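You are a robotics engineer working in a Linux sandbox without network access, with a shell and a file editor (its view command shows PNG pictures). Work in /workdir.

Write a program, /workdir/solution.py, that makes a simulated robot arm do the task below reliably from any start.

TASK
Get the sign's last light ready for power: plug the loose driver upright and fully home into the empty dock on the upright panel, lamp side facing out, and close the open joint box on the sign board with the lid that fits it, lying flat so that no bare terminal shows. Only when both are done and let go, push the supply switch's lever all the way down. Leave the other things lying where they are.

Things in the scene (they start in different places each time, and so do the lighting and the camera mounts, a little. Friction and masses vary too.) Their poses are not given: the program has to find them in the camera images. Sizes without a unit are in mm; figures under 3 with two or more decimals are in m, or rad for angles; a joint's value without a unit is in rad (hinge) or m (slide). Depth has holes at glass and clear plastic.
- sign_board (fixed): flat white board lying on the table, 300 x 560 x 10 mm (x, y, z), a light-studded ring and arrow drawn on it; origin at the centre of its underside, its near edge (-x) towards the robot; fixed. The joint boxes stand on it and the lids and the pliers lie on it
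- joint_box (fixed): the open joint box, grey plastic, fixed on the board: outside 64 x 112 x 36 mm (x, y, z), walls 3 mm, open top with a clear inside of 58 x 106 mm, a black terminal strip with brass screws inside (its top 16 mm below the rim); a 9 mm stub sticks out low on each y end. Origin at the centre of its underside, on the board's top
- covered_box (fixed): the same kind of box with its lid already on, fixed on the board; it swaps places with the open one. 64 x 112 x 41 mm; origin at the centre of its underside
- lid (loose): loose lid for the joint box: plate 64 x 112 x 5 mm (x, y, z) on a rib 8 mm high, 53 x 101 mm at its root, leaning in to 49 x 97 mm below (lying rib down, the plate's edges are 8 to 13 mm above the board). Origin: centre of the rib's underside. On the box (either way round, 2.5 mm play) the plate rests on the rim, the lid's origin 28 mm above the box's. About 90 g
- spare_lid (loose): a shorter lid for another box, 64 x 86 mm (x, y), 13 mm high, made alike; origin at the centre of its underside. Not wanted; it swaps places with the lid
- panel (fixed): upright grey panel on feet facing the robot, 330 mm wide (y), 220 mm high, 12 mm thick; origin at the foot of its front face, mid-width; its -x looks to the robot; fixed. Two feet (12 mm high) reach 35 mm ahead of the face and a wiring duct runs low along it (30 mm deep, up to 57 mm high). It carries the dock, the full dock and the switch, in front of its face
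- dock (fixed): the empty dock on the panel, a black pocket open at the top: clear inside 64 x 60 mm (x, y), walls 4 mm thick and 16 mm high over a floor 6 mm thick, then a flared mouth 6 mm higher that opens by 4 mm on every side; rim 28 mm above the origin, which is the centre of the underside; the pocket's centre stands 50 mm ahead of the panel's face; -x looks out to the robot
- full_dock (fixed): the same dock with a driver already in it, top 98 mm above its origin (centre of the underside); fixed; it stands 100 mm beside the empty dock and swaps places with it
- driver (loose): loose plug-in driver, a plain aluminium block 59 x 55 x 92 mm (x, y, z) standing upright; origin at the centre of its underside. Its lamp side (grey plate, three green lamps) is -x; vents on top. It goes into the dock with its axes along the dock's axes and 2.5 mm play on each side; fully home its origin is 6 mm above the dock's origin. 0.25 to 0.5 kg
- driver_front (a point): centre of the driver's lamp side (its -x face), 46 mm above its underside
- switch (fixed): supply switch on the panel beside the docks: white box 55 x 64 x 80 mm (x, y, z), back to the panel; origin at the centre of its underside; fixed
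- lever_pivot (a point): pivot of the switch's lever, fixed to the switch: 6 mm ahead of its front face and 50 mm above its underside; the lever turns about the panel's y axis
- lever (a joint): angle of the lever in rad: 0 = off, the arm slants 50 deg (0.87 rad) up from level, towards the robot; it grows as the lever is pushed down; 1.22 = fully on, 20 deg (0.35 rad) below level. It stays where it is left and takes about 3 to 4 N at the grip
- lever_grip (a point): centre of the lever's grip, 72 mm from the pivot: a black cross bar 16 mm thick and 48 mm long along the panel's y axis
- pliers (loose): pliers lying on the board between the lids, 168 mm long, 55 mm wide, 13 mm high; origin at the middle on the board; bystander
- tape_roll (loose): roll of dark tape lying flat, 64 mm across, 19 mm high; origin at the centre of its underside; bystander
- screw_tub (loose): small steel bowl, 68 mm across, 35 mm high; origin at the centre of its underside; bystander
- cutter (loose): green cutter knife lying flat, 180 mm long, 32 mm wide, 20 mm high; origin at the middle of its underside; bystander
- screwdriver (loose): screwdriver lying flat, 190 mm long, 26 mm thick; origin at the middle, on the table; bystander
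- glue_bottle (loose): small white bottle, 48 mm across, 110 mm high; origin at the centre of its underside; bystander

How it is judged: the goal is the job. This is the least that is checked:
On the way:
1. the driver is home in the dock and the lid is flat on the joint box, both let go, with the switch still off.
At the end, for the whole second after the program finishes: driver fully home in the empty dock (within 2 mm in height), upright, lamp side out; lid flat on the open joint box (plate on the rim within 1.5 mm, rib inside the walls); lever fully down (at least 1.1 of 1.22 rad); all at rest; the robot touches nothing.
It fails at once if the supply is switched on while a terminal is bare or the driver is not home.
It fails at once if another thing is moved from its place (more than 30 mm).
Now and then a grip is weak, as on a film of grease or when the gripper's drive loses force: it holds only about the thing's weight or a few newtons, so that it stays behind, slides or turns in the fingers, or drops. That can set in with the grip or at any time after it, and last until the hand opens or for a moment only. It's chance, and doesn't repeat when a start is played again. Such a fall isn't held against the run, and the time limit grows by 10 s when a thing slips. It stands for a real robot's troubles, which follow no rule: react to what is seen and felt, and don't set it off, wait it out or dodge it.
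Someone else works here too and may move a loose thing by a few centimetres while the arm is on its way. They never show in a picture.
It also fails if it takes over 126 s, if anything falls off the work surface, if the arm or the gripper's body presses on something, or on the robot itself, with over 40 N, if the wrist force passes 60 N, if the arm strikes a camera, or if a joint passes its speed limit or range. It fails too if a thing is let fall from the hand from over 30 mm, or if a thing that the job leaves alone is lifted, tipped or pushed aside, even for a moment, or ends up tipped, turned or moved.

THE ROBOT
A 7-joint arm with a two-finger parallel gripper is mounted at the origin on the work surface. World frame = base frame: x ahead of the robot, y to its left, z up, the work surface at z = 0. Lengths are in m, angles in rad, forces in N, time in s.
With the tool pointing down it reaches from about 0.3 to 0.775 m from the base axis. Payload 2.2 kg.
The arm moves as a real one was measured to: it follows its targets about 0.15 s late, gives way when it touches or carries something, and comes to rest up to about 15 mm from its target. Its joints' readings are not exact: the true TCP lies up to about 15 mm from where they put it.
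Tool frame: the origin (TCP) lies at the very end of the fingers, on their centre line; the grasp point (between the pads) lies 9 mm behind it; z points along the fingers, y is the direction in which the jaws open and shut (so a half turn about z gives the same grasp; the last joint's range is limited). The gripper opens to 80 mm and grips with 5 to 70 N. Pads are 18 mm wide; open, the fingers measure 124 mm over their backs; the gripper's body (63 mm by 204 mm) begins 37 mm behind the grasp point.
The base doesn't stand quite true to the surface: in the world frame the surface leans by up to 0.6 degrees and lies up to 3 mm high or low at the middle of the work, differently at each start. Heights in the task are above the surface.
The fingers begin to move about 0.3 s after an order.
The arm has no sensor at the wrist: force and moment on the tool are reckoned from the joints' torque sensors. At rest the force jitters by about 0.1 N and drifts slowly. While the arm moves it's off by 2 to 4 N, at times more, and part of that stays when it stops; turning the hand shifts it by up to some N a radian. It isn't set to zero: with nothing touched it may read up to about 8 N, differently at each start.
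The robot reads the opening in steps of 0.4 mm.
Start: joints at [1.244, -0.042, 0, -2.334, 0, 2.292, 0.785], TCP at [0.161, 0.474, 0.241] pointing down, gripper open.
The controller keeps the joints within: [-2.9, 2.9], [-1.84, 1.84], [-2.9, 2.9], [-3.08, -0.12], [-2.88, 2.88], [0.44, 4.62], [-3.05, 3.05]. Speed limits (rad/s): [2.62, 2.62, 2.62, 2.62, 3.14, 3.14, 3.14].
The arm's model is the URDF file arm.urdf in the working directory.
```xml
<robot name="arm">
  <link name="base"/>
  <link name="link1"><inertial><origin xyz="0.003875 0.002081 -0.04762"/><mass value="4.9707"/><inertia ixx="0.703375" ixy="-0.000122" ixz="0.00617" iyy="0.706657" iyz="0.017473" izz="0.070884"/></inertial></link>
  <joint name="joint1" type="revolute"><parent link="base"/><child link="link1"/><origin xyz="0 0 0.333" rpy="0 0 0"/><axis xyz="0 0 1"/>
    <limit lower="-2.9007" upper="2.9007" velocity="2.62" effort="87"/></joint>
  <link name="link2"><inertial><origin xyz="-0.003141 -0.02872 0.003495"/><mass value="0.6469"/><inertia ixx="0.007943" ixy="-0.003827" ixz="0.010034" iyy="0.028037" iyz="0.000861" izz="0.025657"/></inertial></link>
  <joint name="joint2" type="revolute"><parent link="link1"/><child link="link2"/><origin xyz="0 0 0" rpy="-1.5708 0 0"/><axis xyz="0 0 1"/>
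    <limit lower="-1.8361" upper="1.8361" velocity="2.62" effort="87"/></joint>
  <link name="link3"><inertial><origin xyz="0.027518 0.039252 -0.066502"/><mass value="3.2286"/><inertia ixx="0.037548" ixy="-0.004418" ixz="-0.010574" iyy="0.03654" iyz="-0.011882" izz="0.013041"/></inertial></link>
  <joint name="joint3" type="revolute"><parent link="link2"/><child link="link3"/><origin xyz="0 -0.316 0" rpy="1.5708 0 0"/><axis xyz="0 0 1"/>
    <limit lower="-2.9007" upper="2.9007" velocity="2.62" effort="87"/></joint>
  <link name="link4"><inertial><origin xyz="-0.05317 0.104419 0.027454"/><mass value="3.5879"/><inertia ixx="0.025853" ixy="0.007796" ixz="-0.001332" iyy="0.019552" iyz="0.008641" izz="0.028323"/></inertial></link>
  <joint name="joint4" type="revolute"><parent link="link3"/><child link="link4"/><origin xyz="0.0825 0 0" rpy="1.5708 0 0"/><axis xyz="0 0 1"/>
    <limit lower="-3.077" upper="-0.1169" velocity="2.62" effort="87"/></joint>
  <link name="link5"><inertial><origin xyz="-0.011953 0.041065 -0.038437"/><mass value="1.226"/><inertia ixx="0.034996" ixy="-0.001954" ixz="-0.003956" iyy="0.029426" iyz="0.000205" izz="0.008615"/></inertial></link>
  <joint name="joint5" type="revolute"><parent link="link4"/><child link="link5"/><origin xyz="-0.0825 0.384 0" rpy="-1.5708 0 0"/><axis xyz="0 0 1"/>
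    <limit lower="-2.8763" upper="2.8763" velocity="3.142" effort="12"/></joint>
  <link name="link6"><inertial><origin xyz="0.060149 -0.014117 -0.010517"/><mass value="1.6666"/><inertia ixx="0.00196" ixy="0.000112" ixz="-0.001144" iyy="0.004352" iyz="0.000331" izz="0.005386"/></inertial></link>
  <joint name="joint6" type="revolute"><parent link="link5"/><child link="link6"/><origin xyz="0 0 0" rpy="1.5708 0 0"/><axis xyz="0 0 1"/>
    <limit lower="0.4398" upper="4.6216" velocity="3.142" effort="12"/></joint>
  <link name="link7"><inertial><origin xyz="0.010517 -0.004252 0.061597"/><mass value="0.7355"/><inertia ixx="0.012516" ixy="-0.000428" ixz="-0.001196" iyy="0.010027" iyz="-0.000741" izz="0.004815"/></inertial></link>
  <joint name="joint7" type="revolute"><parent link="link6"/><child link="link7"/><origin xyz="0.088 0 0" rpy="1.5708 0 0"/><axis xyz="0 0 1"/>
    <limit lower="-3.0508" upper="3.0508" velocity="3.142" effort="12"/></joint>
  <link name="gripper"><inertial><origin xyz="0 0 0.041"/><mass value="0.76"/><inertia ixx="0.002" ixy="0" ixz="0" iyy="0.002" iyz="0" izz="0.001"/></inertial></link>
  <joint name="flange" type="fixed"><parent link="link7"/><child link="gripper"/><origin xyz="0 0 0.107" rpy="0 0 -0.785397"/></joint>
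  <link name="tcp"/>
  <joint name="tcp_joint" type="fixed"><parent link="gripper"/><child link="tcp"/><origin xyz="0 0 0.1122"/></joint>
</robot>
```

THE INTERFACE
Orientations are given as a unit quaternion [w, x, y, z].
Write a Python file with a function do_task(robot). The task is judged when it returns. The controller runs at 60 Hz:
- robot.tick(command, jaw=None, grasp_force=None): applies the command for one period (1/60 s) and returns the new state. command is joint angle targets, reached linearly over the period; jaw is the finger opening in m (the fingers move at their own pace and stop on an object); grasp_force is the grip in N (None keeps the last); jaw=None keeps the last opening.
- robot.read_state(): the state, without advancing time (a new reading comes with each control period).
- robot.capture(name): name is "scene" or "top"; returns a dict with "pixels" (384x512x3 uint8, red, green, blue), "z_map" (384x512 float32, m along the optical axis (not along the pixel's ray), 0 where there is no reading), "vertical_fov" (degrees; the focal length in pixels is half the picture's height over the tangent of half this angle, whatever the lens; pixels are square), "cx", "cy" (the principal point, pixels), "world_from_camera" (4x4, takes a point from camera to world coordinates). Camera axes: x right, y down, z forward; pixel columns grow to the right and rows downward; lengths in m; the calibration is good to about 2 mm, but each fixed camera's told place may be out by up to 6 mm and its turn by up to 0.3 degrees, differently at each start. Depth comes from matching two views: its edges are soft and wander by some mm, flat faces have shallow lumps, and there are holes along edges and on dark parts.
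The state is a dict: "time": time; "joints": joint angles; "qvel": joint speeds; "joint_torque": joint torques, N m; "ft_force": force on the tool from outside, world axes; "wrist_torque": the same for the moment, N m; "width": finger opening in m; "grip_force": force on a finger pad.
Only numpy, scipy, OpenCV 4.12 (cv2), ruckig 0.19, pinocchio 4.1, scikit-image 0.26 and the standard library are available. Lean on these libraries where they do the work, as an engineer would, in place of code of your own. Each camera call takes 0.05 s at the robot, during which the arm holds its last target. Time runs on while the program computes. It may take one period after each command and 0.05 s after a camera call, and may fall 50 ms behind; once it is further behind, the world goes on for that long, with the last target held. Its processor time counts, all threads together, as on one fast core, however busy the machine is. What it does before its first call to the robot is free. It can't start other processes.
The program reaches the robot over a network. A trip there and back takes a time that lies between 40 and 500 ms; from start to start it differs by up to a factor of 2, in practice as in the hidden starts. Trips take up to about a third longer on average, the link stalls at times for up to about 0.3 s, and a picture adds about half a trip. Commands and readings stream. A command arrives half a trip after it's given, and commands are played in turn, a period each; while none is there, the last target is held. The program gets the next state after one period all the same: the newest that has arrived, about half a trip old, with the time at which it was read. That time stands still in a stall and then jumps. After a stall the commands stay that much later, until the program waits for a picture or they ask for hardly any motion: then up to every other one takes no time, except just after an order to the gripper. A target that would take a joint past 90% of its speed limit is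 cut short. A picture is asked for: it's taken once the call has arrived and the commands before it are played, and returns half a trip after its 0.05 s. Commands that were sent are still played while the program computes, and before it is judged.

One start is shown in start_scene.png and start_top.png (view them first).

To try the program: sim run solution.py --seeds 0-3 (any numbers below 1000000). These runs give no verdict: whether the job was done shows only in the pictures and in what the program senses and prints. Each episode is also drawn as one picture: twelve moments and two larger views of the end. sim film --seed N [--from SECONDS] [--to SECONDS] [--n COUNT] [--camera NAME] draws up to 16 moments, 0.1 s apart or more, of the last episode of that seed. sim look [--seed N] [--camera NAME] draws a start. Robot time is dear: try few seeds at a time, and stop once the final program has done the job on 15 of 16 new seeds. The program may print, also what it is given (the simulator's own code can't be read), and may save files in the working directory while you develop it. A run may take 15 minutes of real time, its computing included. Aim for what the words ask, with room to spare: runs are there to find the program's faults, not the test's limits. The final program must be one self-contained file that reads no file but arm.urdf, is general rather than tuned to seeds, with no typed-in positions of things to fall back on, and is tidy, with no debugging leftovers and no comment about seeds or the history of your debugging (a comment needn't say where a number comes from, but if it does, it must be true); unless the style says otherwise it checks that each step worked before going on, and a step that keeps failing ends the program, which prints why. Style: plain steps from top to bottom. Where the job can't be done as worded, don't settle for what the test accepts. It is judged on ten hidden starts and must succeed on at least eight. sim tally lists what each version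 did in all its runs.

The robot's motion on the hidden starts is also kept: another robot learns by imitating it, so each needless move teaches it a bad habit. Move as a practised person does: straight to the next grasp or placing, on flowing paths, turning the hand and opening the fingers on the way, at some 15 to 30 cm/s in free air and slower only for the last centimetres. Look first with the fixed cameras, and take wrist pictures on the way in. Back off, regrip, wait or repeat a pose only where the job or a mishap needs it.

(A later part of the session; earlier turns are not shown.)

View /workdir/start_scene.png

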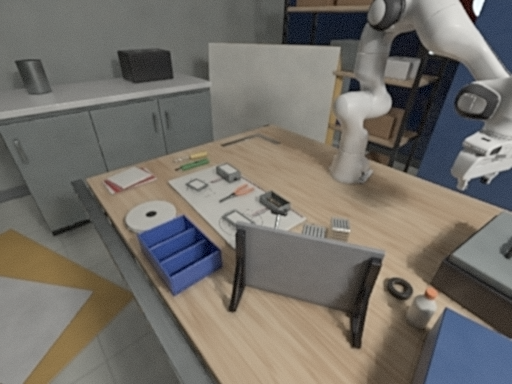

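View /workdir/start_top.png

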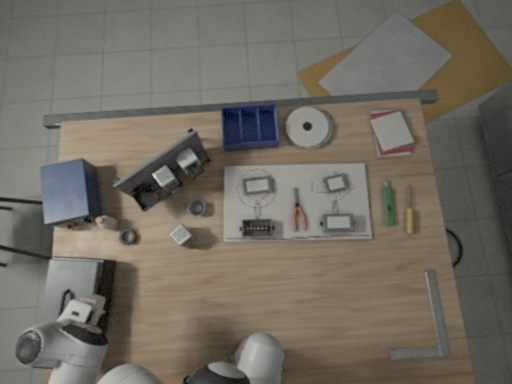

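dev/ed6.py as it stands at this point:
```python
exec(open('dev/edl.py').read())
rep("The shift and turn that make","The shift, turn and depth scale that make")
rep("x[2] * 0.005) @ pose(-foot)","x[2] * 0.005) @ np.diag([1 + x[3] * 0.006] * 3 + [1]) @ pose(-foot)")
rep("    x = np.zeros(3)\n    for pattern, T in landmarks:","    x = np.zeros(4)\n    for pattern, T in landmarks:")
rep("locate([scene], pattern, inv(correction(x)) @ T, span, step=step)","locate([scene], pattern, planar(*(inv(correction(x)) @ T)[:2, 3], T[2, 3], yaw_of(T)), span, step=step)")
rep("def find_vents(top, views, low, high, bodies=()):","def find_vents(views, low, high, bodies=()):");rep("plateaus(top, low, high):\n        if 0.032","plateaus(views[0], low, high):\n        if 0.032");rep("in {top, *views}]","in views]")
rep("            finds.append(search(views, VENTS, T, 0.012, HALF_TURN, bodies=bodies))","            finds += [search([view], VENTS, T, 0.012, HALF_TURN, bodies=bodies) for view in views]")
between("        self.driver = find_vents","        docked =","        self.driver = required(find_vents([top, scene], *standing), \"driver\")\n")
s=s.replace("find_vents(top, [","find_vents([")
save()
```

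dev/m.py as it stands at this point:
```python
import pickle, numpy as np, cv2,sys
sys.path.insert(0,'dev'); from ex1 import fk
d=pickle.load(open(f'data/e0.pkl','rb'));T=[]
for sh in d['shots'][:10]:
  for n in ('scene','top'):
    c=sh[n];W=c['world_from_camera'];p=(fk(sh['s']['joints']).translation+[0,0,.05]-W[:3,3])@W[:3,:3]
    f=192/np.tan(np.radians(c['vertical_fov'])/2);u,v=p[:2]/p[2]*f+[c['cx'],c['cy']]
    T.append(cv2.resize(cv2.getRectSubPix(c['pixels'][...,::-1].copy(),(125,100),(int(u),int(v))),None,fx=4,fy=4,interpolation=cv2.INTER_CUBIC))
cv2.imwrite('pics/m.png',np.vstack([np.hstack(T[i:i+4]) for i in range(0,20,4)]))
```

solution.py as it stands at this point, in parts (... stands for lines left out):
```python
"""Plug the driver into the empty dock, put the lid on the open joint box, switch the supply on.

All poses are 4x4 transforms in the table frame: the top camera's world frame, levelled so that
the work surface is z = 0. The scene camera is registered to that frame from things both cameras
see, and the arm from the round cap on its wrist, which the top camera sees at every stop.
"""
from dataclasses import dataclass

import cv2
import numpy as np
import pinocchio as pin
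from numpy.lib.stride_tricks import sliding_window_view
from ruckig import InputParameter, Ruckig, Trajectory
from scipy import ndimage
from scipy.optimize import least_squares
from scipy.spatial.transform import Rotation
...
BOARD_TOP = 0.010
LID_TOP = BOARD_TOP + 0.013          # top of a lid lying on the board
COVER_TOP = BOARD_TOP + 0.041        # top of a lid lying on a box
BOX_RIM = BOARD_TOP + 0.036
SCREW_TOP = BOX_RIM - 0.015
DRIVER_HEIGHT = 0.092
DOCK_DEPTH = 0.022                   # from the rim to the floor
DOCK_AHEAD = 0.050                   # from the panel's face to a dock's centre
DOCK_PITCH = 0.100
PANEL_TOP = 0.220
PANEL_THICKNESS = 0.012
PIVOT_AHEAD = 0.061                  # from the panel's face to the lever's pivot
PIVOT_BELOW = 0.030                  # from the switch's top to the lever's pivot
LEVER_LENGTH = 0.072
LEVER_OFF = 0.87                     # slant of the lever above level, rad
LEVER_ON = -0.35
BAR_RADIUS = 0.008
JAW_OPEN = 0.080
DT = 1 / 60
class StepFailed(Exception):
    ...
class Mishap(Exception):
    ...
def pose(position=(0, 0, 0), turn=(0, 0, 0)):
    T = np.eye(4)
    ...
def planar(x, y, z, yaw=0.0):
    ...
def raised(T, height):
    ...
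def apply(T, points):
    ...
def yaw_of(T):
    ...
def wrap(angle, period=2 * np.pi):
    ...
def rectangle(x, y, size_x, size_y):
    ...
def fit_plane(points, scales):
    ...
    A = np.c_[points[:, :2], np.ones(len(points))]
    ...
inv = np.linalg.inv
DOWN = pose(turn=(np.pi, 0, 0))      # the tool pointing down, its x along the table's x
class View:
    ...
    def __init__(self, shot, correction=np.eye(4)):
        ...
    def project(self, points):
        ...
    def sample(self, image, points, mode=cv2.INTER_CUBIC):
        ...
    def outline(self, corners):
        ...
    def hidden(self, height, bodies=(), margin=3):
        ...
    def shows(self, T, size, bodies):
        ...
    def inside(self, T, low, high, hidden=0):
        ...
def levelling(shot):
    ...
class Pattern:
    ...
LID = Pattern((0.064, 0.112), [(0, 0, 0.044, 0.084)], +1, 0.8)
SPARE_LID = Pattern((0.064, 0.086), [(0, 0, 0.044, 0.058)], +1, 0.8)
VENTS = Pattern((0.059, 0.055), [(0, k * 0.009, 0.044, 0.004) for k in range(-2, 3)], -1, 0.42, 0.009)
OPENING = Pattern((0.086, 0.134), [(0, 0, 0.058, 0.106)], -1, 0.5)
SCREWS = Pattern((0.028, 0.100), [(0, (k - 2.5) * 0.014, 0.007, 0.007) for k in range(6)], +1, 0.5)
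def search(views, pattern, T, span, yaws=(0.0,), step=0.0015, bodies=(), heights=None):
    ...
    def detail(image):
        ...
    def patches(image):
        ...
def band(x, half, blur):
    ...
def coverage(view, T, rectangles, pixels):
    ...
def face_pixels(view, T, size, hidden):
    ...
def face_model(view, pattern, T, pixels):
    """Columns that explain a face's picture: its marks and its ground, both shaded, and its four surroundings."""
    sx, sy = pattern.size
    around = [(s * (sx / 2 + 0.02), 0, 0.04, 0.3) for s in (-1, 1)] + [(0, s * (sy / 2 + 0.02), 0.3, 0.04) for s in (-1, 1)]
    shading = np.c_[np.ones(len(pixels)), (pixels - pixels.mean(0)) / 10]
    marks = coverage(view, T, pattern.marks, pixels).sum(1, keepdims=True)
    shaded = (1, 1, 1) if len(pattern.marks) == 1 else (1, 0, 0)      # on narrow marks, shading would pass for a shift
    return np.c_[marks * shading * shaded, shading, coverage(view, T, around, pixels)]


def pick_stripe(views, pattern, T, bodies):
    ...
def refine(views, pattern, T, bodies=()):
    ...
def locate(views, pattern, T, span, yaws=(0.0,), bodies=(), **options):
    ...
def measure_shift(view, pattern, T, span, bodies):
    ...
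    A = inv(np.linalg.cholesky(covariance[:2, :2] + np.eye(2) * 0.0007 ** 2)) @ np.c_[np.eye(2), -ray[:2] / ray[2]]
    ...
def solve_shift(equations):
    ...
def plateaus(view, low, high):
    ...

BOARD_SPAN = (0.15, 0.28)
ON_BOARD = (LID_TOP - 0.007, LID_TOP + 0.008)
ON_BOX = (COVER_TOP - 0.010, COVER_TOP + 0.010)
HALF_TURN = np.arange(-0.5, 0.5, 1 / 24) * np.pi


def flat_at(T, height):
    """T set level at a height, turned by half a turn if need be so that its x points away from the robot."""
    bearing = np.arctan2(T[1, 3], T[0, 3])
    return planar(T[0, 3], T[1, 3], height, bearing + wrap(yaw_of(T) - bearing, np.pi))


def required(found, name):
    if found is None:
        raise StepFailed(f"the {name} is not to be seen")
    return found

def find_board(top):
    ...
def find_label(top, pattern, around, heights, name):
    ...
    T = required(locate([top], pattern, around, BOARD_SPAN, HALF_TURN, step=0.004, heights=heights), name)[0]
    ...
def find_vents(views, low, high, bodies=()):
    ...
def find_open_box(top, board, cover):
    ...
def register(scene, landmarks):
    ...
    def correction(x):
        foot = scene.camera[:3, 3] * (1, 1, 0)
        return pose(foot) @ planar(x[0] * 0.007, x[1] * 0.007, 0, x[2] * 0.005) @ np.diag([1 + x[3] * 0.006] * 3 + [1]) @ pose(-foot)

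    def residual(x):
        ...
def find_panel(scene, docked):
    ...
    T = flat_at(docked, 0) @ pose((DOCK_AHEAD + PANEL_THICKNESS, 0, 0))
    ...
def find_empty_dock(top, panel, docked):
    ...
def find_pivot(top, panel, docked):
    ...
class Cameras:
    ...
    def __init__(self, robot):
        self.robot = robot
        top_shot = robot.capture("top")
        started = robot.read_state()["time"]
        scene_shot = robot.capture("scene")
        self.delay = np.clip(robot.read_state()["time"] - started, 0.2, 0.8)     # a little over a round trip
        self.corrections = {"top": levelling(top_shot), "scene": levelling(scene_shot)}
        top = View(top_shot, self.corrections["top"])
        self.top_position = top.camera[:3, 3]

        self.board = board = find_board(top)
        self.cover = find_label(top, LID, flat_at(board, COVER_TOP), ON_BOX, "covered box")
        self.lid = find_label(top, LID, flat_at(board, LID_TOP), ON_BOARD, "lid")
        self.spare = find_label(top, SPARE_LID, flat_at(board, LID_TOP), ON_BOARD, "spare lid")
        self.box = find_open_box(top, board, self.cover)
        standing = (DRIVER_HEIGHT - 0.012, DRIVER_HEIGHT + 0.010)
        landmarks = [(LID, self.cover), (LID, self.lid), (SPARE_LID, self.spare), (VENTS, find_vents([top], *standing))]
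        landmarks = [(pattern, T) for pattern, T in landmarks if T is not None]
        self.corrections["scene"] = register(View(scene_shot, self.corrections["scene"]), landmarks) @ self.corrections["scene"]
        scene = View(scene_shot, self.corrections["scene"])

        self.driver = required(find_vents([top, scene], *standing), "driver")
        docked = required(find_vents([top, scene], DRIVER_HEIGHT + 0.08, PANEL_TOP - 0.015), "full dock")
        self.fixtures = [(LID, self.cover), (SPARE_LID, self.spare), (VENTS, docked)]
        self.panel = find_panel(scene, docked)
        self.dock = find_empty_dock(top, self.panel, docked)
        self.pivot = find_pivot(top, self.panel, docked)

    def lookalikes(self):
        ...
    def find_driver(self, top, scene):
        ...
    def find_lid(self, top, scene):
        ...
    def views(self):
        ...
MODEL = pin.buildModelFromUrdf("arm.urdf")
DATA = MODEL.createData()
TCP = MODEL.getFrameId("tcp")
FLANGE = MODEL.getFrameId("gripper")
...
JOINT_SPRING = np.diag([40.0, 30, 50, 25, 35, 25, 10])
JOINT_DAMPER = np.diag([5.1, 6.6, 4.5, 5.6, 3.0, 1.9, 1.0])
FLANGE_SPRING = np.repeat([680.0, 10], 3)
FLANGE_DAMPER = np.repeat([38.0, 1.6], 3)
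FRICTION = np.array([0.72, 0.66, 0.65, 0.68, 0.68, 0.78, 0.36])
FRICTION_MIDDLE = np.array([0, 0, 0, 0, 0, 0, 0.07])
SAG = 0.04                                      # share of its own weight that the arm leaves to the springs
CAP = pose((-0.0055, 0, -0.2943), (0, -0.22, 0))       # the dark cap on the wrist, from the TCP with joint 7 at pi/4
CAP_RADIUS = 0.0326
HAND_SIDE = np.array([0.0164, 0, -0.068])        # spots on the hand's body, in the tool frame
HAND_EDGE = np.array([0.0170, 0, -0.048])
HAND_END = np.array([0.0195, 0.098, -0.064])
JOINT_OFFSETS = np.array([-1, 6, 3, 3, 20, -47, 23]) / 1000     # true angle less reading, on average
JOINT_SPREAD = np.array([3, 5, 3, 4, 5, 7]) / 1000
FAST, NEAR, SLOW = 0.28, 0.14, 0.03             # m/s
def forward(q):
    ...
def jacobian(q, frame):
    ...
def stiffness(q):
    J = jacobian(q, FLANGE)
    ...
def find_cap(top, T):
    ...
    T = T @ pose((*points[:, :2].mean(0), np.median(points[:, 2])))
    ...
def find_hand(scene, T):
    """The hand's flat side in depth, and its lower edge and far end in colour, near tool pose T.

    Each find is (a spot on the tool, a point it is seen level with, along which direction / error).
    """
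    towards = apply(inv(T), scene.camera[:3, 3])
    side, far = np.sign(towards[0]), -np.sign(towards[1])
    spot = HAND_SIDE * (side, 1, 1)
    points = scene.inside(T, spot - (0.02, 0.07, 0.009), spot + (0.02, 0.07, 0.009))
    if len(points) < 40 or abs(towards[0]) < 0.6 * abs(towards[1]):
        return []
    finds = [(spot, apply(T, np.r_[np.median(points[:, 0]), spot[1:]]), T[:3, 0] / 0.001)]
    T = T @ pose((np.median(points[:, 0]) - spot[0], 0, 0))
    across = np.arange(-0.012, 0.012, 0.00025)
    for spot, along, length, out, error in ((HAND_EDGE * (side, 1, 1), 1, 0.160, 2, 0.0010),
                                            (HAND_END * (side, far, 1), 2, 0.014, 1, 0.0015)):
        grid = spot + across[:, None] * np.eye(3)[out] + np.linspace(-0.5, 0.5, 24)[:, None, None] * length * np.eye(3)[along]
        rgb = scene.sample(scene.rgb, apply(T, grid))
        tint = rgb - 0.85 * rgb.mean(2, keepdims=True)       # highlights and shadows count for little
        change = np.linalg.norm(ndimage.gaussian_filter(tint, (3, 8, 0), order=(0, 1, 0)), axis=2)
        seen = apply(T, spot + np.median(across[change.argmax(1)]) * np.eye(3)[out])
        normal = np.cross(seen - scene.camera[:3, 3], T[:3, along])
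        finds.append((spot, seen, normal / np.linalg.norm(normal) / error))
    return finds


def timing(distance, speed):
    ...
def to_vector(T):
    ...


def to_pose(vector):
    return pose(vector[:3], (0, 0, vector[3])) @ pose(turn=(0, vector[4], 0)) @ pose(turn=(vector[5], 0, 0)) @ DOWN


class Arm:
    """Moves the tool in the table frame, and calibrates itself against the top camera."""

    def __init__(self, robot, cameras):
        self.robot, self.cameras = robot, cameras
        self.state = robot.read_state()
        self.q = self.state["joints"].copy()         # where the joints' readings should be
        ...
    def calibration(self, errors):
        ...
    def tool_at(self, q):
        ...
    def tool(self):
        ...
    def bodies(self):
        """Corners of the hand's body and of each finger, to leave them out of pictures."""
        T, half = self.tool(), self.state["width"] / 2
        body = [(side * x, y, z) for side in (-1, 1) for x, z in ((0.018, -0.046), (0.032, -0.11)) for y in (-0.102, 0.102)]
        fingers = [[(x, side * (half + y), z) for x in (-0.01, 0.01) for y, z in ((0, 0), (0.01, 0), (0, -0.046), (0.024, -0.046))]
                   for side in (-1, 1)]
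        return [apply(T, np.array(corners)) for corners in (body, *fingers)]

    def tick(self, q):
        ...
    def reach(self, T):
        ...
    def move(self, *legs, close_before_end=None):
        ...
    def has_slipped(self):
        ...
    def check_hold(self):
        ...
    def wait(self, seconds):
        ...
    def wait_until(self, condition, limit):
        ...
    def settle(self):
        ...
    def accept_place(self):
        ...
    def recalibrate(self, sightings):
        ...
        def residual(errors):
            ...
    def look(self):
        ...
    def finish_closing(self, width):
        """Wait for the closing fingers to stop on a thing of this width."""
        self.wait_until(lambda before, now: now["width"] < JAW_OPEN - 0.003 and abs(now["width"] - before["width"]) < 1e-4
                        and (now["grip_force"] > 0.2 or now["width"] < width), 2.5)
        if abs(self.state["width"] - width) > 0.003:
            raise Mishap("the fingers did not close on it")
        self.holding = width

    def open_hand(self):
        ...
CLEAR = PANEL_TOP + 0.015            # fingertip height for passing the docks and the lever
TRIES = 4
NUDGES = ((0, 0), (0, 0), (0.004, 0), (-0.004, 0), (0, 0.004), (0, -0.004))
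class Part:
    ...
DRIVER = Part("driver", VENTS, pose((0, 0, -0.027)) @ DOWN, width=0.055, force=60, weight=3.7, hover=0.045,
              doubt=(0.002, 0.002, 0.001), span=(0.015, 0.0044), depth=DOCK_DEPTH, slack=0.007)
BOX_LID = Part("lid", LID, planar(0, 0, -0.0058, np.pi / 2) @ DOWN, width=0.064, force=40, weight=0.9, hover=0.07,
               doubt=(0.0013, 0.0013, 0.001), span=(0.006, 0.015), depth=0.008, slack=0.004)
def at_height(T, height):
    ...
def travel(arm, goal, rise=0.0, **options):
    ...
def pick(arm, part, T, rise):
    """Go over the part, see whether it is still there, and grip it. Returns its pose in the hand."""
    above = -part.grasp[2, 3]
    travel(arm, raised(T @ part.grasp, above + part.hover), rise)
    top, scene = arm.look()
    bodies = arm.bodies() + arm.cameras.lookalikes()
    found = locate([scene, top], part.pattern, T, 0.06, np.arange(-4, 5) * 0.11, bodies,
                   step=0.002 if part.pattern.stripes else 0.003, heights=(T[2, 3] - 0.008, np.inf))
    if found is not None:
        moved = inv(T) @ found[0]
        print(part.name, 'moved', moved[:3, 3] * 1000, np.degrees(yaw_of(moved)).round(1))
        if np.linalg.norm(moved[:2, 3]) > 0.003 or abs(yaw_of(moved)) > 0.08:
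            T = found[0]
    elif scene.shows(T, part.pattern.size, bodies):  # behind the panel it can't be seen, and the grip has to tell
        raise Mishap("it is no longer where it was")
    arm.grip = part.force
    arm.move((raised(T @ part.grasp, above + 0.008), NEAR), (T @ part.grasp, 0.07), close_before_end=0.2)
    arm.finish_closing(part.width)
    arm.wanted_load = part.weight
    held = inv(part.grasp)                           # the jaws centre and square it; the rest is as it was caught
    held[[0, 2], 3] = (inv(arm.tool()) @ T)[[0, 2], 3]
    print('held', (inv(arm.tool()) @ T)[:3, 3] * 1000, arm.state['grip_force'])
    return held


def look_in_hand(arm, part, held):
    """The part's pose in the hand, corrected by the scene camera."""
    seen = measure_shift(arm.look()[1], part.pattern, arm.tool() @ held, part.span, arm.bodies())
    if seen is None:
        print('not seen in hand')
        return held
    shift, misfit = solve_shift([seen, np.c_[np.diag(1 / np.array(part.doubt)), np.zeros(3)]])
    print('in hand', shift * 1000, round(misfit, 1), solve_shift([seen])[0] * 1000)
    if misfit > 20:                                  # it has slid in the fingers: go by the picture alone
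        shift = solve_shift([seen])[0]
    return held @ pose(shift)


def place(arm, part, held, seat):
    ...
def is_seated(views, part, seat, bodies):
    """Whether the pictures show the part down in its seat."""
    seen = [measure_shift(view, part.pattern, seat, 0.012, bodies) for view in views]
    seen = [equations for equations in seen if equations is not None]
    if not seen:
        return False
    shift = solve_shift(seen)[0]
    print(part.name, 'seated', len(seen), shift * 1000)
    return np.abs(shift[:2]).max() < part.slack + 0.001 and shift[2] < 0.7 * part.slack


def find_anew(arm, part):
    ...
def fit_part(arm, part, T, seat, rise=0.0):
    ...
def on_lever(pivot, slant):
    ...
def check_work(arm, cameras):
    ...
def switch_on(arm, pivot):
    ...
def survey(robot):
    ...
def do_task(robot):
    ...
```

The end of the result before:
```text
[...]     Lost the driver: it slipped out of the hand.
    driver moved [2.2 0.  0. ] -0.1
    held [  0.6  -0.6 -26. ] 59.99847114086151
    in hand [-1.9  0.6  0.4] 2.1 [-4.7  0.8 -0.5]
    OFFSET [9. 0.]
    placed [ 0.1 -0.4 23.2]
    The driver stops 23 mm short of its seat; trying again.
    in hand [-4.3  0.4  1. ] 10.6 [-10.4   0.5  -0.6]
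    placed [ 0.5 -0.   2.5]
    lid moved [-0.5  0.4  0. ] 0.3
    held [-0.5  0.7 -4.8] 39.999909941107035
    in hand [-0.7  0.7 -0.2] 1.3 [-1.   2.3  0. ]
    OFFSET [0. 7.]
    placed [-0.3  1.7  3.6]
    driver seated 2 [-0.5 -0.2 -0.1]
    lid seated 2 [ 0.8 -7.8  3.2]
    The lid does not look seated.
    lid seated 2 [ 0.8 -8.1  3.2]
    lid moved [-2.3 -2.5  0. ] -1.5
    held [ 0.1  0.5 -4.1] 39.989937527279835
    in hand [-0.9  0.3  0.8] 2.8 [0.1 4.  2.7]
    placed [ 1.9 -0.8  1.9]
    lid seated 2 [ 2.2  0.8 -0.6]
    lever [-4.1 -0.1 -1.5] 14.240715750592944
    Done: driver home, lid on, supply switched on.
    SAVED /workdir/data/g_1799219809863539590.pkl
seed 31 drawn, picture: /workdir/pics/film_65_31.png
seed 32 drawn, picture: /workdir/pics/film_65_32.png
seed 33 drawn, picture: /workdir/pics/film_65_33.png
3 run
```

```bash
cd /workdir && grep -A12 'seed 33: ran' /tmp/last.txt; python - <<'E'
import pickle,numpy as np,sys
sys.path.insert(0,'.');import solution as S
np.set_printoptions(precision=1,suppress=True)
d=pickle.load(open('data/f33.pkl','rb'))
for i,(c,st,q,jaw,load) in enumerate(d['log']):
    if 4<st['time']<9 and i%5==0:print('%.2f'%st['time'],jaw,'%.1f'%(st['width']*1000),'%.1f'%st['grip_force'],S.forward(st['joints'])[:3,3]*1000,st['ft_force'])
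E
sim film --seed 33 --from 4.5 --to 9 --n 12
```

```text
seed 33: ran (58.73 s, 1.12 s of it while the program computed)
  peaks (forces smoothed over 0.04 s; joint_speed as a share of its limit): {'wrist_N': 20.86, 'joint_speed': 0.45}; upsets: ['driver was moved 18 mm at 2.0 s']
  printed:
       look t=3.2 track [-0.  -0.1  0.4] cal [2.  0.5 7.3] 4 [ -1.1   3.    2.8   4.3  18.9 -47.   23. ]
    driver moved [18. -5.  0.] 0.4
    held [  0.2   0.4 -26.4] 59.990190267562866
    Lost the driver: it slipped out of the hand.
       look t=9.6 track [-0.1  1.4 -0.2] cal [ 0.9  1.5 -0.8] 4 [ -3.1   3.4   0.8   2.5  19.2 -45.6  23. ]
       look t=12.2 track [-0.6 -0.7  0.5] cal [-0.1 -0.4  0.5] 4 [ -3.6   2.8   0.2   1.9  19.2 -45.6  23. ]
    driver moved [2.2 0.  0. ] -0.1
    held [  0.6  -0.6 -26. ] 59.99847114086151
       look t=16.5 track [ 0.3  0.5 -0.8] cal [-0.1  0.2 -1.1] 4 [ -2.8   5.5  -0.1   1.8  18.7 -42.9  23. ]
    in hand [-1.9  0.6  0.4] 2.1 [-4.7  0.8 -0.5]
4.08 0.08 80.1 0.0 [423.3 303.9 107.6] [ 1.9 -0.2  3.5]
4.16 0.08 80.1 0.0 [425.  304.3  98.8] [1.9 0.2 3.4]
4.25 0.0 80.1 0.0 [425.5 304.6  90.9] [1.4 0.1 3.7]
4.33 0.0 80.1 0.0 [425.3 304.5  86.1] [ 1.7 -0.7  4.3]
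4.42 0.0 80.1 0.0 [424.9 304.3  80.5] [ 1.2 -0.7  4.5]
4.50 0.0 80.1 0.0 [424.7 304.3  75.3] [ 0.9 -0.3  3.8]
4.58 0.0 80.1 0.0 [424.7 304.3  71.4] [ 1.1 -0.7  3.5]
4.67 0.0 80.1 0.0 [424.9 304.4  70.5] [ 1.1 -0.4  4. ]
4.76 0.0 79.0 0.0 [425.1 304.6  70.6] [ 1.1 -0.2  4. ]
4.83 0.0 73.1 0.0 [425.1 304.6  70.6] [ 1.  -0.4  3.9]
4.92 0.0 64.2 0.0 [425.1 304.6  70.6] [ 0.9 -0.4  4.1]
5.00 0.0 56.8 2.8 [425.1 304.6  70.6] [ 2.2 -3.9  6.5]
5.07 0.0 54.5 60.0 [425.2 304.5  70.7] [ 1.1 -0.3  3.9]
5.15 0.0 54.5 60.0 [425.3 304.5  70.7] [ 1.  -0.1  3.9]
5.25 0.0 54.9 24.0 [425.2 304.5  70.6] [ 1.1 -0.4  4.2]
5.33 0.0 54.9 19.9 [425.3 304.5  70.7] [ 0.8 -0.2  3.9]
5.42 0.0 54.9 19.7 [425.3 304.5  70.7] [ 0.7 -0.1  3.7]
5.49 0.0 54.9 19.7 [425.3 304.6  70.8] [ 0.8 -0.5  1.6]
5.58 0.0 54.9 19.7 [426.1 305.   73.8] [ 1.  -1.  -0.3]
5.66 0.0 54.9 19.7 [427.1 305.5  81.9] [ 1.  -1.3 -0.7]
5.74 0.0 54.2 19.6 [428.3 306.1  97.7] [ 0.4 -1.8  0.2]
5.83 0.0 36.4 0.0 [429.3 306.5 122. ] [0.9 0.2 3.4]
5.92 0.0 18.2 0.0 [428.9 305.8 149. ] [1.  0.7 2.9]
6.00 0.0 4.8 0.0 [428.3 305.1 170.1] [ 0.6 -0.   3.8]
6.09 0.0 0.7 0.0 [429.5 305.5 192. ] [-0.5 -0.4  3.7]
6.17 0.0 0.4 0.0 [434.  307.7 204.7] [ 0.2 -0.6  2.8]
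6.25 0.08 0.4 0.0 [439.7 310.  210.4] [ 0.1 -0.9  3.1]
6.34 0.08 0.4 0.0 [446.7 312.9 213.1] [ 0.1 -0.4  3.3]
6.40 0.08 0.4 0.0 [450.1 314.3 213.2] [ 0.1 -0.   2.6]
6.50 0.08 0.4 0.0 [452.3 315.3 212.3] [0.6 0.1 2.8]
6.58 0.08 0.4 0.0 [450.  314.3 210.7] [1.  0.2 3.1]
6.63 0.08 0.4 0.0 [446.9 313.  209. ] [ 0.7 -0.2  2. ]
6.63 0.08 0.4 0.0 [446.9 313.  209. ] [ 0.7 -0.2  2. ]
6.83 0.08 7.4 0.0 [442.3 310.6 206.6] [1.  0.  2.2]
6.92 0.08 15.2 0.0 [442.3 310.6 206.6] [1.1 0.2 2.3]
7.01 0.08 24.5 0.0 [442.3 310.6 206.6] [1.  0.1 2.2]
7.08 0.08 31.9 0.0 [442.3 310.6 206.6] [1.2 0.2 2.2]
7.17 0.08 40.4 0.0 [442.3 310.6 206.6] [1.3 0.2 2.3]
7.24 0.08 47.9 0.0 [442.3 310.6 206.8] [1.  0.  1.8]
7.33 0.08 56.0 0.0 [442.8 311.  209.3] [ 0.8 -0.7  1. ]
7.42 0.08 65.3 0.0 [443.3 311.3 217.2] [ 1.1 -0.2  1.3]
7.50 0.08 73.5 0.0 [442.2 310.3 228.9] [0.5 0.1 1.6]
7.58 0.08 79.0 0.0 [440.7 309.1 243.5] [ 1.2 -0.3  2. ]
7.67 0.08 79.8 0.0 [439.5 308.3 259.8] [ 1.5 -1.2  3. ]
7.76 0.08 80.1 0.0 [436.2 309.3 271.1] [ 1.9 -1.   3.3]
7.83 0.08 80.1 0.0 [429.6 312.4 276.3] [ 1.9 -0.6  3.8]
7.92 0.08 80.1 0.0 [417.1 317.5 276.1] [2.6 0.2 4. ]
8.00 0.08 80.1 0.0 [399.2 323.2 272.4] [ 1.4 -1.   3.8]
8.08 0.08 80.1 0.0 [378.3 330.4 268.7] [0.5 0.2 3.7]
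8.17 0.08 80.1 0.0 [355.7 337.7 265.8] [0.8 0.  3.1]
8.24 0.08 80.1 0.0 [335.3 344.  263.5] [1.3 0.2 3.3]
8.33 0.08 80.1 0.0 [310.6 351.5 260.8] [ 1.  -1.2  3.5]
8.41 0.08 80.1 0.0 [290.4 357.9 258.3] [ 0.6 -0.3  3.7]
8.50 0.08 80.1 0.0 [265.7 365.8 254.9] [ 0.5 -0.7  3.9]
8.58 0.08 80.1 0.0 [243.2 373.1 251.8] [0.5 0.1 4.5]
8.67 0.08 80.1 0.0 [220.7 380.4 248.6] [ 0.9 -1.   3.5]
8.75 0.08 80.1 0.0 [199.  387.5 245.7] [ 0.1 -1.   2.3]
8.84 0.08 80.1 0.0 [178.8 394.1 243. ] [-0.6 -0.9  2.5]
8.92 0.08 80.1 0.0 [167.3 397.9 241.5] [-0.9 -0.7  2.6]
picture: /workdir/pics/part_2_33.png
```

```bash
cd /workdir && cp solution.py dev/solution_debug.py && cat > dev/ed10.py <<'E'
exec(open('dev/edl.py').read())
import re
for key in ("part.name, 'moved'","'held'","'not seen in hand'","'in hand'","'placed'","part.name, 'seated'","'lever'"):
    s,n=re.subn(r"^ +print\("+re.escape(key)+r".*\n","",s,flags=re.M);assert n==1,key
rep('''see, and the arm from the round cap on its wrist, which the top camera sees at every stop.
''','''see. The arm is registered to it anew at every stop: the top camera sees the round cap on its
wrist, and the scene camera the side of its hand. The steps of the job are in do_task, at the end.
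''')
rep('''    around = [(s * (sx / 2 + 0.02), 0, 0.04, 0.3) for s in (-1, 1)] + [(0, s * (sy / 2 + 0.02), 0.3, 0.04) for s in (-1, 1)]
''','''    around = [(s * (sx / 2 + 0.02), 0, 0.04, 0.3) for s in (-1, 1)]
    around += [(0, s * (sy / 2 + 0.02), 0.3, 0.04) for s in (-1, 1)]
''')
rep('''        return pose(foot) @ planar(x[0] * 0.007, x[1] * 0.007, 0, x[2] * 0.005) @ np.diag([1 + x[3] * 0.006] * 3 + [1]) @ pose(-foot)
''','''        scale = np.diag([1 + x[3] * 0.006] * 3 + [1])
        return pose(foot) @ planar(x[0] * 0.007, x[1] * 0.007, 0, x[2] * 0.005) @ scale @ pose(-foot)
''')
rep('''        landmarks = [(LID, self.cover), (LID, self.lid), (SPARE_LID, self.spare), (VENTS, find_vents([top], *standing))]
''','''        driver = find_vents([top], *standing)
        landmarks = [(LID, self.cover), (LID, self.lid), (SPARE_LID, self.spare), (VENTS, driver)]
''')
rep('''        self.corrections["scene"] = register(View(scene_shot, self.corrections["scene"]), landmarks) @ self.corrections["scene"]
''','''        level = self.corrections["scene"]
        self.corrections["scene"] = register(View(scene_shot, level), landmarks) @ level
''')
between("        body = [(side * x","        return [apply(T, np.array(corners))",'''        body = [(side * x, y, z) for side in (-1, 1) for x, z in ((0.018, -0.046), (0.032, -0.11))
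                for y in (-0.102, 0.102)]
        profile = ((0, 0), (0.01, 0), (0, -0.046), (0.024, -0.046))
        fingers = [[(x, side * (half + y), z) for x in (-0.01, 0.01) for y, z in profile] for side in (-1, 1)]
''')
rep('''        grid = spot + across[:, None] * np.eye(3)[out] + np.linspace(-0.5, 0.5, 24)[:, None, None] * length * np.eye(3)[along]
''','''        line = spot + np.linspace(-0.5, 0.5, 24)[:, None, None] * length * np.eye(3)[along]
        grid = line + across[:, None] * np.eye(3)[out]
''')
rep('''"""Moves the tool in the table frame, and calibrates itself against the top camera."""''','''"""Moves the tool in the table frame, and calibrates itself against the cameras."""''')
rep('''def flat_at(T, height):
    """T set level at a height, turned by half a turn if need be so that its x points away from the robot."""
''','''def flat_at(T, height):
    """T set level at a height, turned by half a turn if need be so that its x points away from the robot.

    No camera sees the standing driver's lamp side: it is taken to be the end that faces the robot.
    """
''')
save()
E
python dev/ed10.py; awk 'length>120{print FILENAME": "FNR": "length}' solution.py; grep -n print solution.py; python -m pyflakes solution.py 2>&1 | head; python - <<'E'
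import ast,re
src=open('/workdir/solution.py').read();t=ast.parse(src)
names=set()
for n in ast.walk(t):
    if isinstance(n,(ast.FunctionDef,ast.ClassDef)):names.add(n.name)
    if isinstance(n,ast.Name) and isinstance(n.ctx,ast.Store):names.add(n.id)
    if isinstance(n,ast.Attribute) and isinstance(n.ctx,ast.Store):names.add(n.attr)
    if isinstance(n,ast.alias):names.add(n.asname or n.name)
print([n for n in names if len(re.findall(r'\b'+n+r'\b',src))<2])
E
```

```text
solution.py: 794: 122
903:        print(f"The {part.name} stops {proud * 1000:.0f} mm short of its seat; trying again.")
934:            print(f"Lost the {part.name}: {mishap}.")
957:        print(f"The {part.name} does not look seated.")
979:        print("The lever's end stop was not felt; trying again.")
991:            print(f"Looking again: {failure}.")
1004:        print("Done: driver home, lid on, supply switched on.")
1006:        print(f"Stopped: {failure}.")
['max_velocity', 'max_jerk', 'max_acceleration', 'target_position', 'current_position']
```

```bash
cd /workdir && cat > dev/ed11.py <<'E'
exec(open('dev/edl.py').read())
rep("No camera sees the standing driver's lamp side: it is taken to be the end that faces the robot.","The cameras hardly see a standing driver's lamp side: it is taken to be the end that faces the robot.")
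rep('''        self.wait_until(lambda before, now: now["width"] < JAW_OPEN - 0.003 and abs(now["width"] - before["width"]) < 1e-4
                        and (now["grip_force"] > 0.2 or now["width"] < width), 2.5)
''','''        self.wait_until(lambda before, now: now["width"] < JAW_OPEN - 0.003
                        and abs(now["width"] - before["width"]) < 1e-4
                        and (now["grip_force"] > 0.2 or now["width"] < width), 2.5)
''')
save()
E
python dev/ed11.py; md5sum solution.py; sim run solution.py --seeds 100-103
```

```text
7cecc5f75e40558cc2a808d29e55bb16  solution.py
seed 100: ran (28.42 s, 0.81 s of it while the program computed)
  peaks (forces smoothed over 0.04 s; joint_speed as a share of its limit): {'wrist_N': 19.09, 'joint_speed': 0.46}
  printed:
    Done: driver home, lid on, supply switched on.
seed 101: ran (42.71 s, 0.79 s of it while the program computed)
  peaks (forces smoothed over 0.04 s; joint_speed as a share of its limit): {'wrist_N': 18.86, 'joint_speed': 0.42}
  printed:
    Lost the lid: it slipped out of the hand.
    Done: driver home, lid on, supply switched on.
seed 102: ran (30.27 s, 0.38 s of it while the program computed)
  peaks (forces smoothed over 0.04 s; joint_speed as a share of its limit): {'wrist_N': 19.66, 'joint_speed': 0.54}; upsets: ['driver was moved 26 mm at 2.1 s']
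  printed:
    Done: driver home, lid on, supply switched on.
seed 103: ran (30.59 s, 0.42 s of it while the program computed)
  peaks (forces smoothed over 0.04 s; joint_speed as a share of its limit): {'wrist_N': 19.77, 'joint_speed': 0.45}; upsets: ['driver was moved 18 mm at 2.3 s']
  printed:
    Done: driver home, lid on, supply switched on.
seed 100 drawn, picture: /workdir/pics/film_69_100.png
seed 101 drawn, picture: /workdir/pics/film_69_101.png
seed 102 drawn, picture: /workdir/pics/film_69_102.png
seed 103 drawn, picture: /workdir/pics/film_69_103.png
4 run
```

View /workdir/pics/film_69_101.png

```bash
cd /workdir && sim run solution.py --seeds 104-109
```

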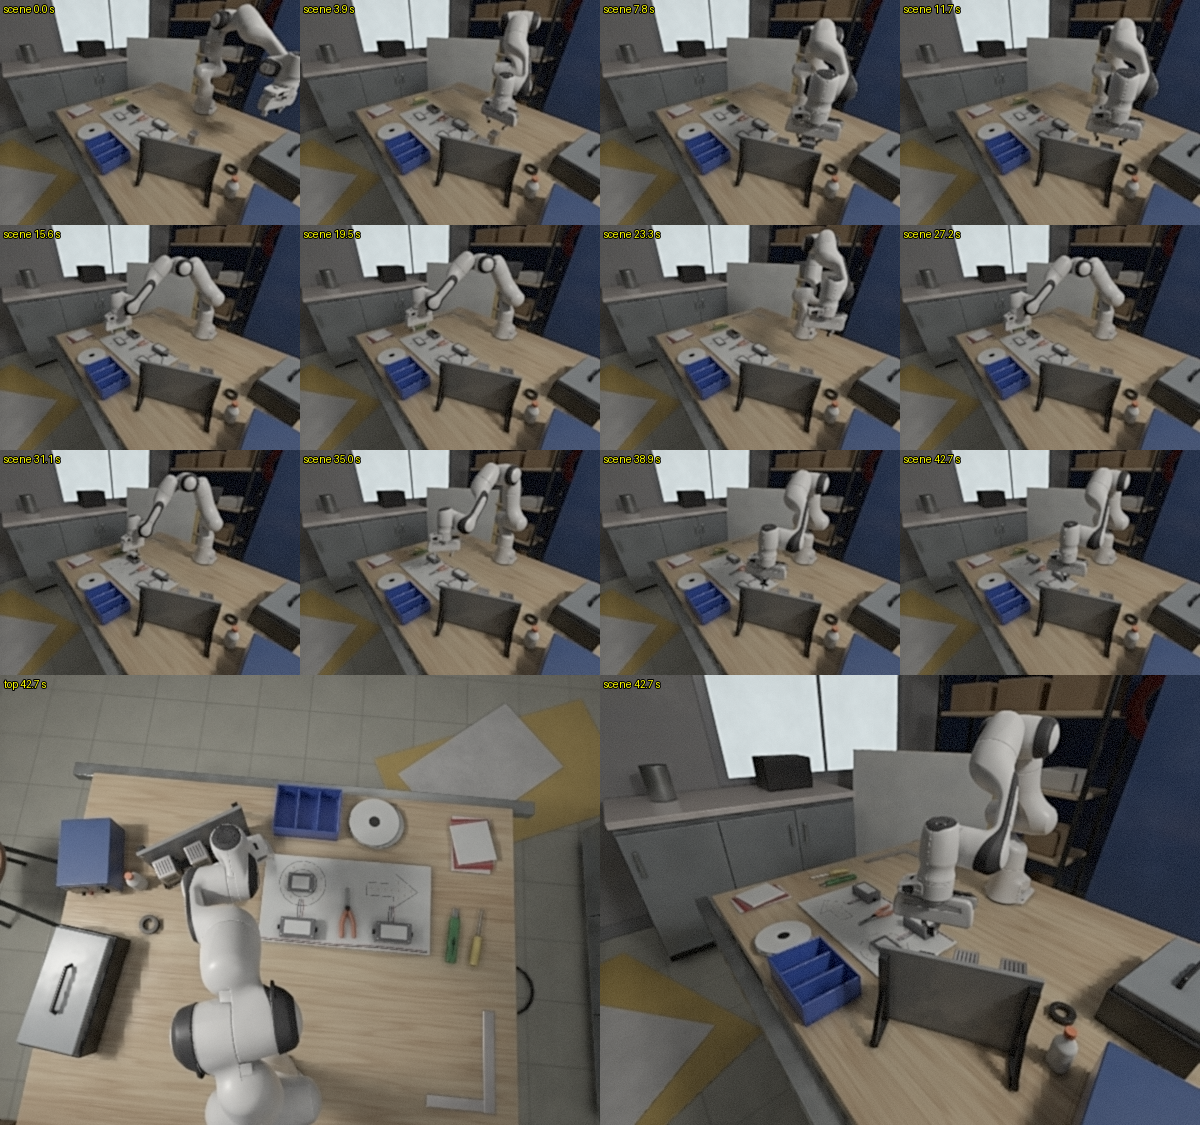

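```text
seed 104: ran (29.76 s, 0.33 s of it while the program computed)
  peaks (forces smoothed over 0.04 s; joint_speed as a share of its limit): {'wrist_N': 22.37, 'joint_speed': 0.4}
  printed:
    Done: driver home, lid on, supply switched on.
seed 105: ran (32.28 s, 0.71 s of it while the program computed)
  peaks (forces smoothed over 0.04 s; joint_speed as a share of its limit): {'wrist_N': 20.56, 'joint_speed': 0.45}; upsets: ['driver was moved 29 mm at 2.3 s']
  printed:
    Done: driver home, lid on, supply switched on.
seed 106: ran (29.96 s, 0.4 s of it while the program computed)
  peaks (forces smoothed over 0.04 s; joint_speed as a share of its limit): {'wrist_N': 19.82, 'joint_speed': 0.42}
  printed:
    Done: driver home, lid on, supply switched on.
seed 107: ran (31.51 s, 0.53 s of it while the program computed)
  peaks (forces smoothed over 0.04 s; joint_speed as a share of its limit): {'wrist_N': 19.17, 'joint_speed': 0.45}
  printed:
    Done: driver home, lid on, supply switched on.
seed 108: ran (29.78 s, 0.36 s of it while the program computed)
  peaks (forces smoothed over 0.04 s; joint_speed as a share of its limit): {'wrist_N': 20.73, 'joint_speed': 0.43}; upsets: ['driver was moved 27 mm at 1.9 s']
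  printed:
    Done: driver home, lid on, supply switched on.
seed 109: ran (30.82 s, 0.36 s of it while the program computed)
  peaks (forces smoothed over 0.04 s; joint_speed as a share of its limit): {'wrist_N': 20.48, 'joint_speed': 0.41}
  printed:
    Done: driver home, lid on, supply switched on.
seed 104 drawn, picture: /workdir/pics/film_75_104.png
seed 105 drawn, picture: /workdir/pics/film_75_105.png
seed 106 drawn, picture: /workdir/pics/film_75_106.png
seed 107 drawn, picture: /workdir/pics/film_75_107.png
seed 108 drawn, picture: /workdir/pics/film_75_108.png
seed 109 drawn, picture: /workdir/pics/film_75_109.png
6 run
```

```bash
cd /workdir && sim run solution.py --seeds 110-115
```

```text
seed 110: ran (33.1 s, 0.82 s of it while the program computed)
  peaks (forces smoothed over 0.04 s; joint_speed as a share of its limit): {'wrist_N': 20.15, 'joint_speed': 0.42}
  printed:
    Done: driver home, lid on, supply switched on.
seed 111: ran (30.22 s, 0.61 s of it while the program computed)
  peaks (forces smoothed over 0.04 s; joint_speed as a share of its limit): {'wrist_N': 21.34, 'joint_speed': 0.43}
  printed:
    Done: driver home, lid on, supply switched on.
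seed 112: ran (32.81 s, 0.5 s of it while the program computed)
  peaks (forces smoothed over 0.04 s; joint_speed as a share of its limit): {'wrist_N': 20.53, 'joint_speed': 0.41}
  printed:
    Done: driver home, lid on, supply switched on.
seed 113: ran (30.02 s, 0.49 s of it while the program computed)
  peaks (forces smoothed over 0.04 s; joint_speed as a share of its limit): {'wrist_N': 20.57, 'joint_speed': 0.43}
  printed:
    Done: driver home, lid on, supply switched on.
seed 114: ran (33.03 s, 0.3 s of it while the program computed)
  peaks (forces smoothed over 0.04 s; joint_speed as a share of its limit): {'wrist_N': 20.52, 'joint_speed': 0.45}
  printed:
    Done: driver home, lid on, supply switched on.
seed 115: ran (30.11 s, 0.33 s of it while the program computed)
  peaks (forces smoothed over 0.04 s; joint_speed as a share of its limit): {'wrist_N': 20.11, 'joint_speed': 0.55}
  printed:
    Done: driver home, lid on, supply switched on.
seed 110 drawn, picture: /workdir/pics/film_81_110.png
seed 111 drawn, picture: /workdir/pics/film_81_111.png
seed 112 drawn, picture: /workdir/pics/film_81_112.png
seed 113 drawn, picture: /workdir/pics/film_81_113.png
seed 114 drawn, picture: /workdir/pics/film_81_114.png
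seed 115 drawn, picture: /workdir/pics/film_81_115.png
6 run
```

```bash
cd /workdir && python - <<'E'
import cv2,glob,numpy as np
ims=[]
for s in range(100,116):
    f=sorted(glob.glob(f'pics/film_*_{s}.png'))[-1];im=cv2.imread(f)[675+90:675+320,110:510]
    im=cv2.resize(im,None,fx=1.25,fy=1.25,interpolation=cv2.INTER_CUBIC);cv2.putText(im,str(s),(5,22),0,.7,(0,0,255),2);ims.append(im)
cv2.imwrite('pics/m.png',np.vstack([np.hstack(ims[i:i+4]) for i in range(0,16,4)]))
E
sim tally | tail -25; md5sum solution.py
```

View /workdir/pics/m.png

```text
version 1, dev/grab.py: 4 runs, on seeds 0-3; peak wrist force 0 N, highest fall 0 mm, largest shift of a thing to be left alone 0 mm
version 2, dev/grab.py: 12 runs, on seeds 4-15; peak wrist force 0 N, highest fall 0 mm, largest shift of a thing to be left alone 0 mm
version 3, dev/ex1.py: 2 runs, on seeds 0-1; peak wrist force 1 N, highest fall 0 mm, largest shift of a thing to be left alone 0 mm
version 4, dev/rec.py: 2 runs, on seeds 0-1; peak wrist force 30 N, highest fall 0 mm, largest shift of a thing to be left alone 0 mm
version 5, dev/rec.py: 28 runs, on seeds 1-24; peak wrist force 34 N, highest fall 1 mm, largest shift of a thing to be left alone 0 mm
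version 6, dev/touch.py: 5 runs, on seeds 5-9; peak wrist force 21 N, highest fall 0 mm, largest shift of a thing to be left alone 0 mm
version 7, dev/fault.py: 10 runs, on seeds 25-33; peak wrist force 25 N, highest fall 98 mm, largest shift of a thing to be left alone 0 mm
version 8, dev/lamp.py: 2 runs, on seeds 0-1; peak wrist force 5 N, highest fall 0 mm, largest shift of a thing to be left alone 0 mm
version 9, solution.py as it stands: 16 runs, on seeds 100-115; peak wrist force 22 N, highest fall 1 mm, largest shift of a thing to be left alone 0 mm
7cecc5f75e40558cc2a808d29e55bb16  solution.py
```

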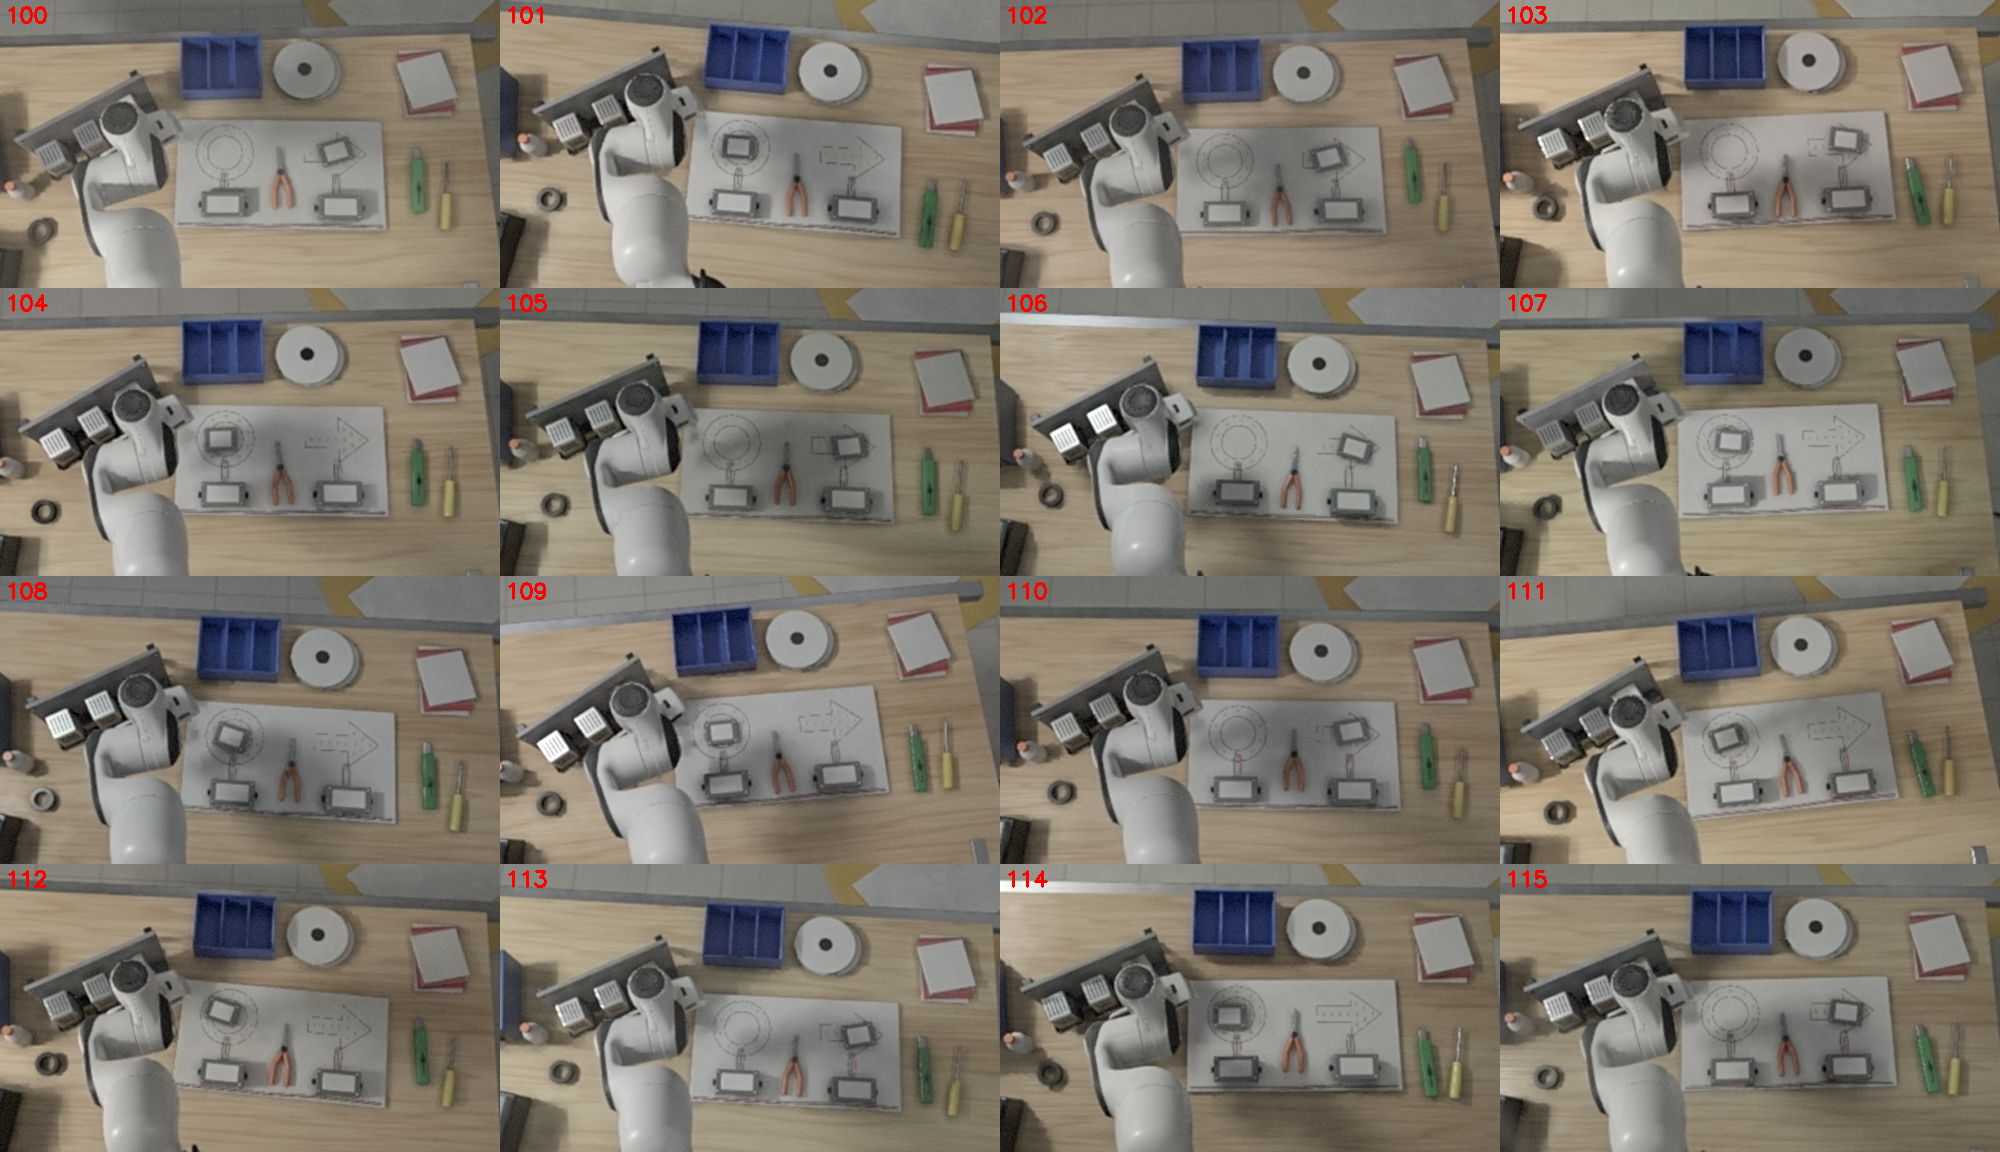

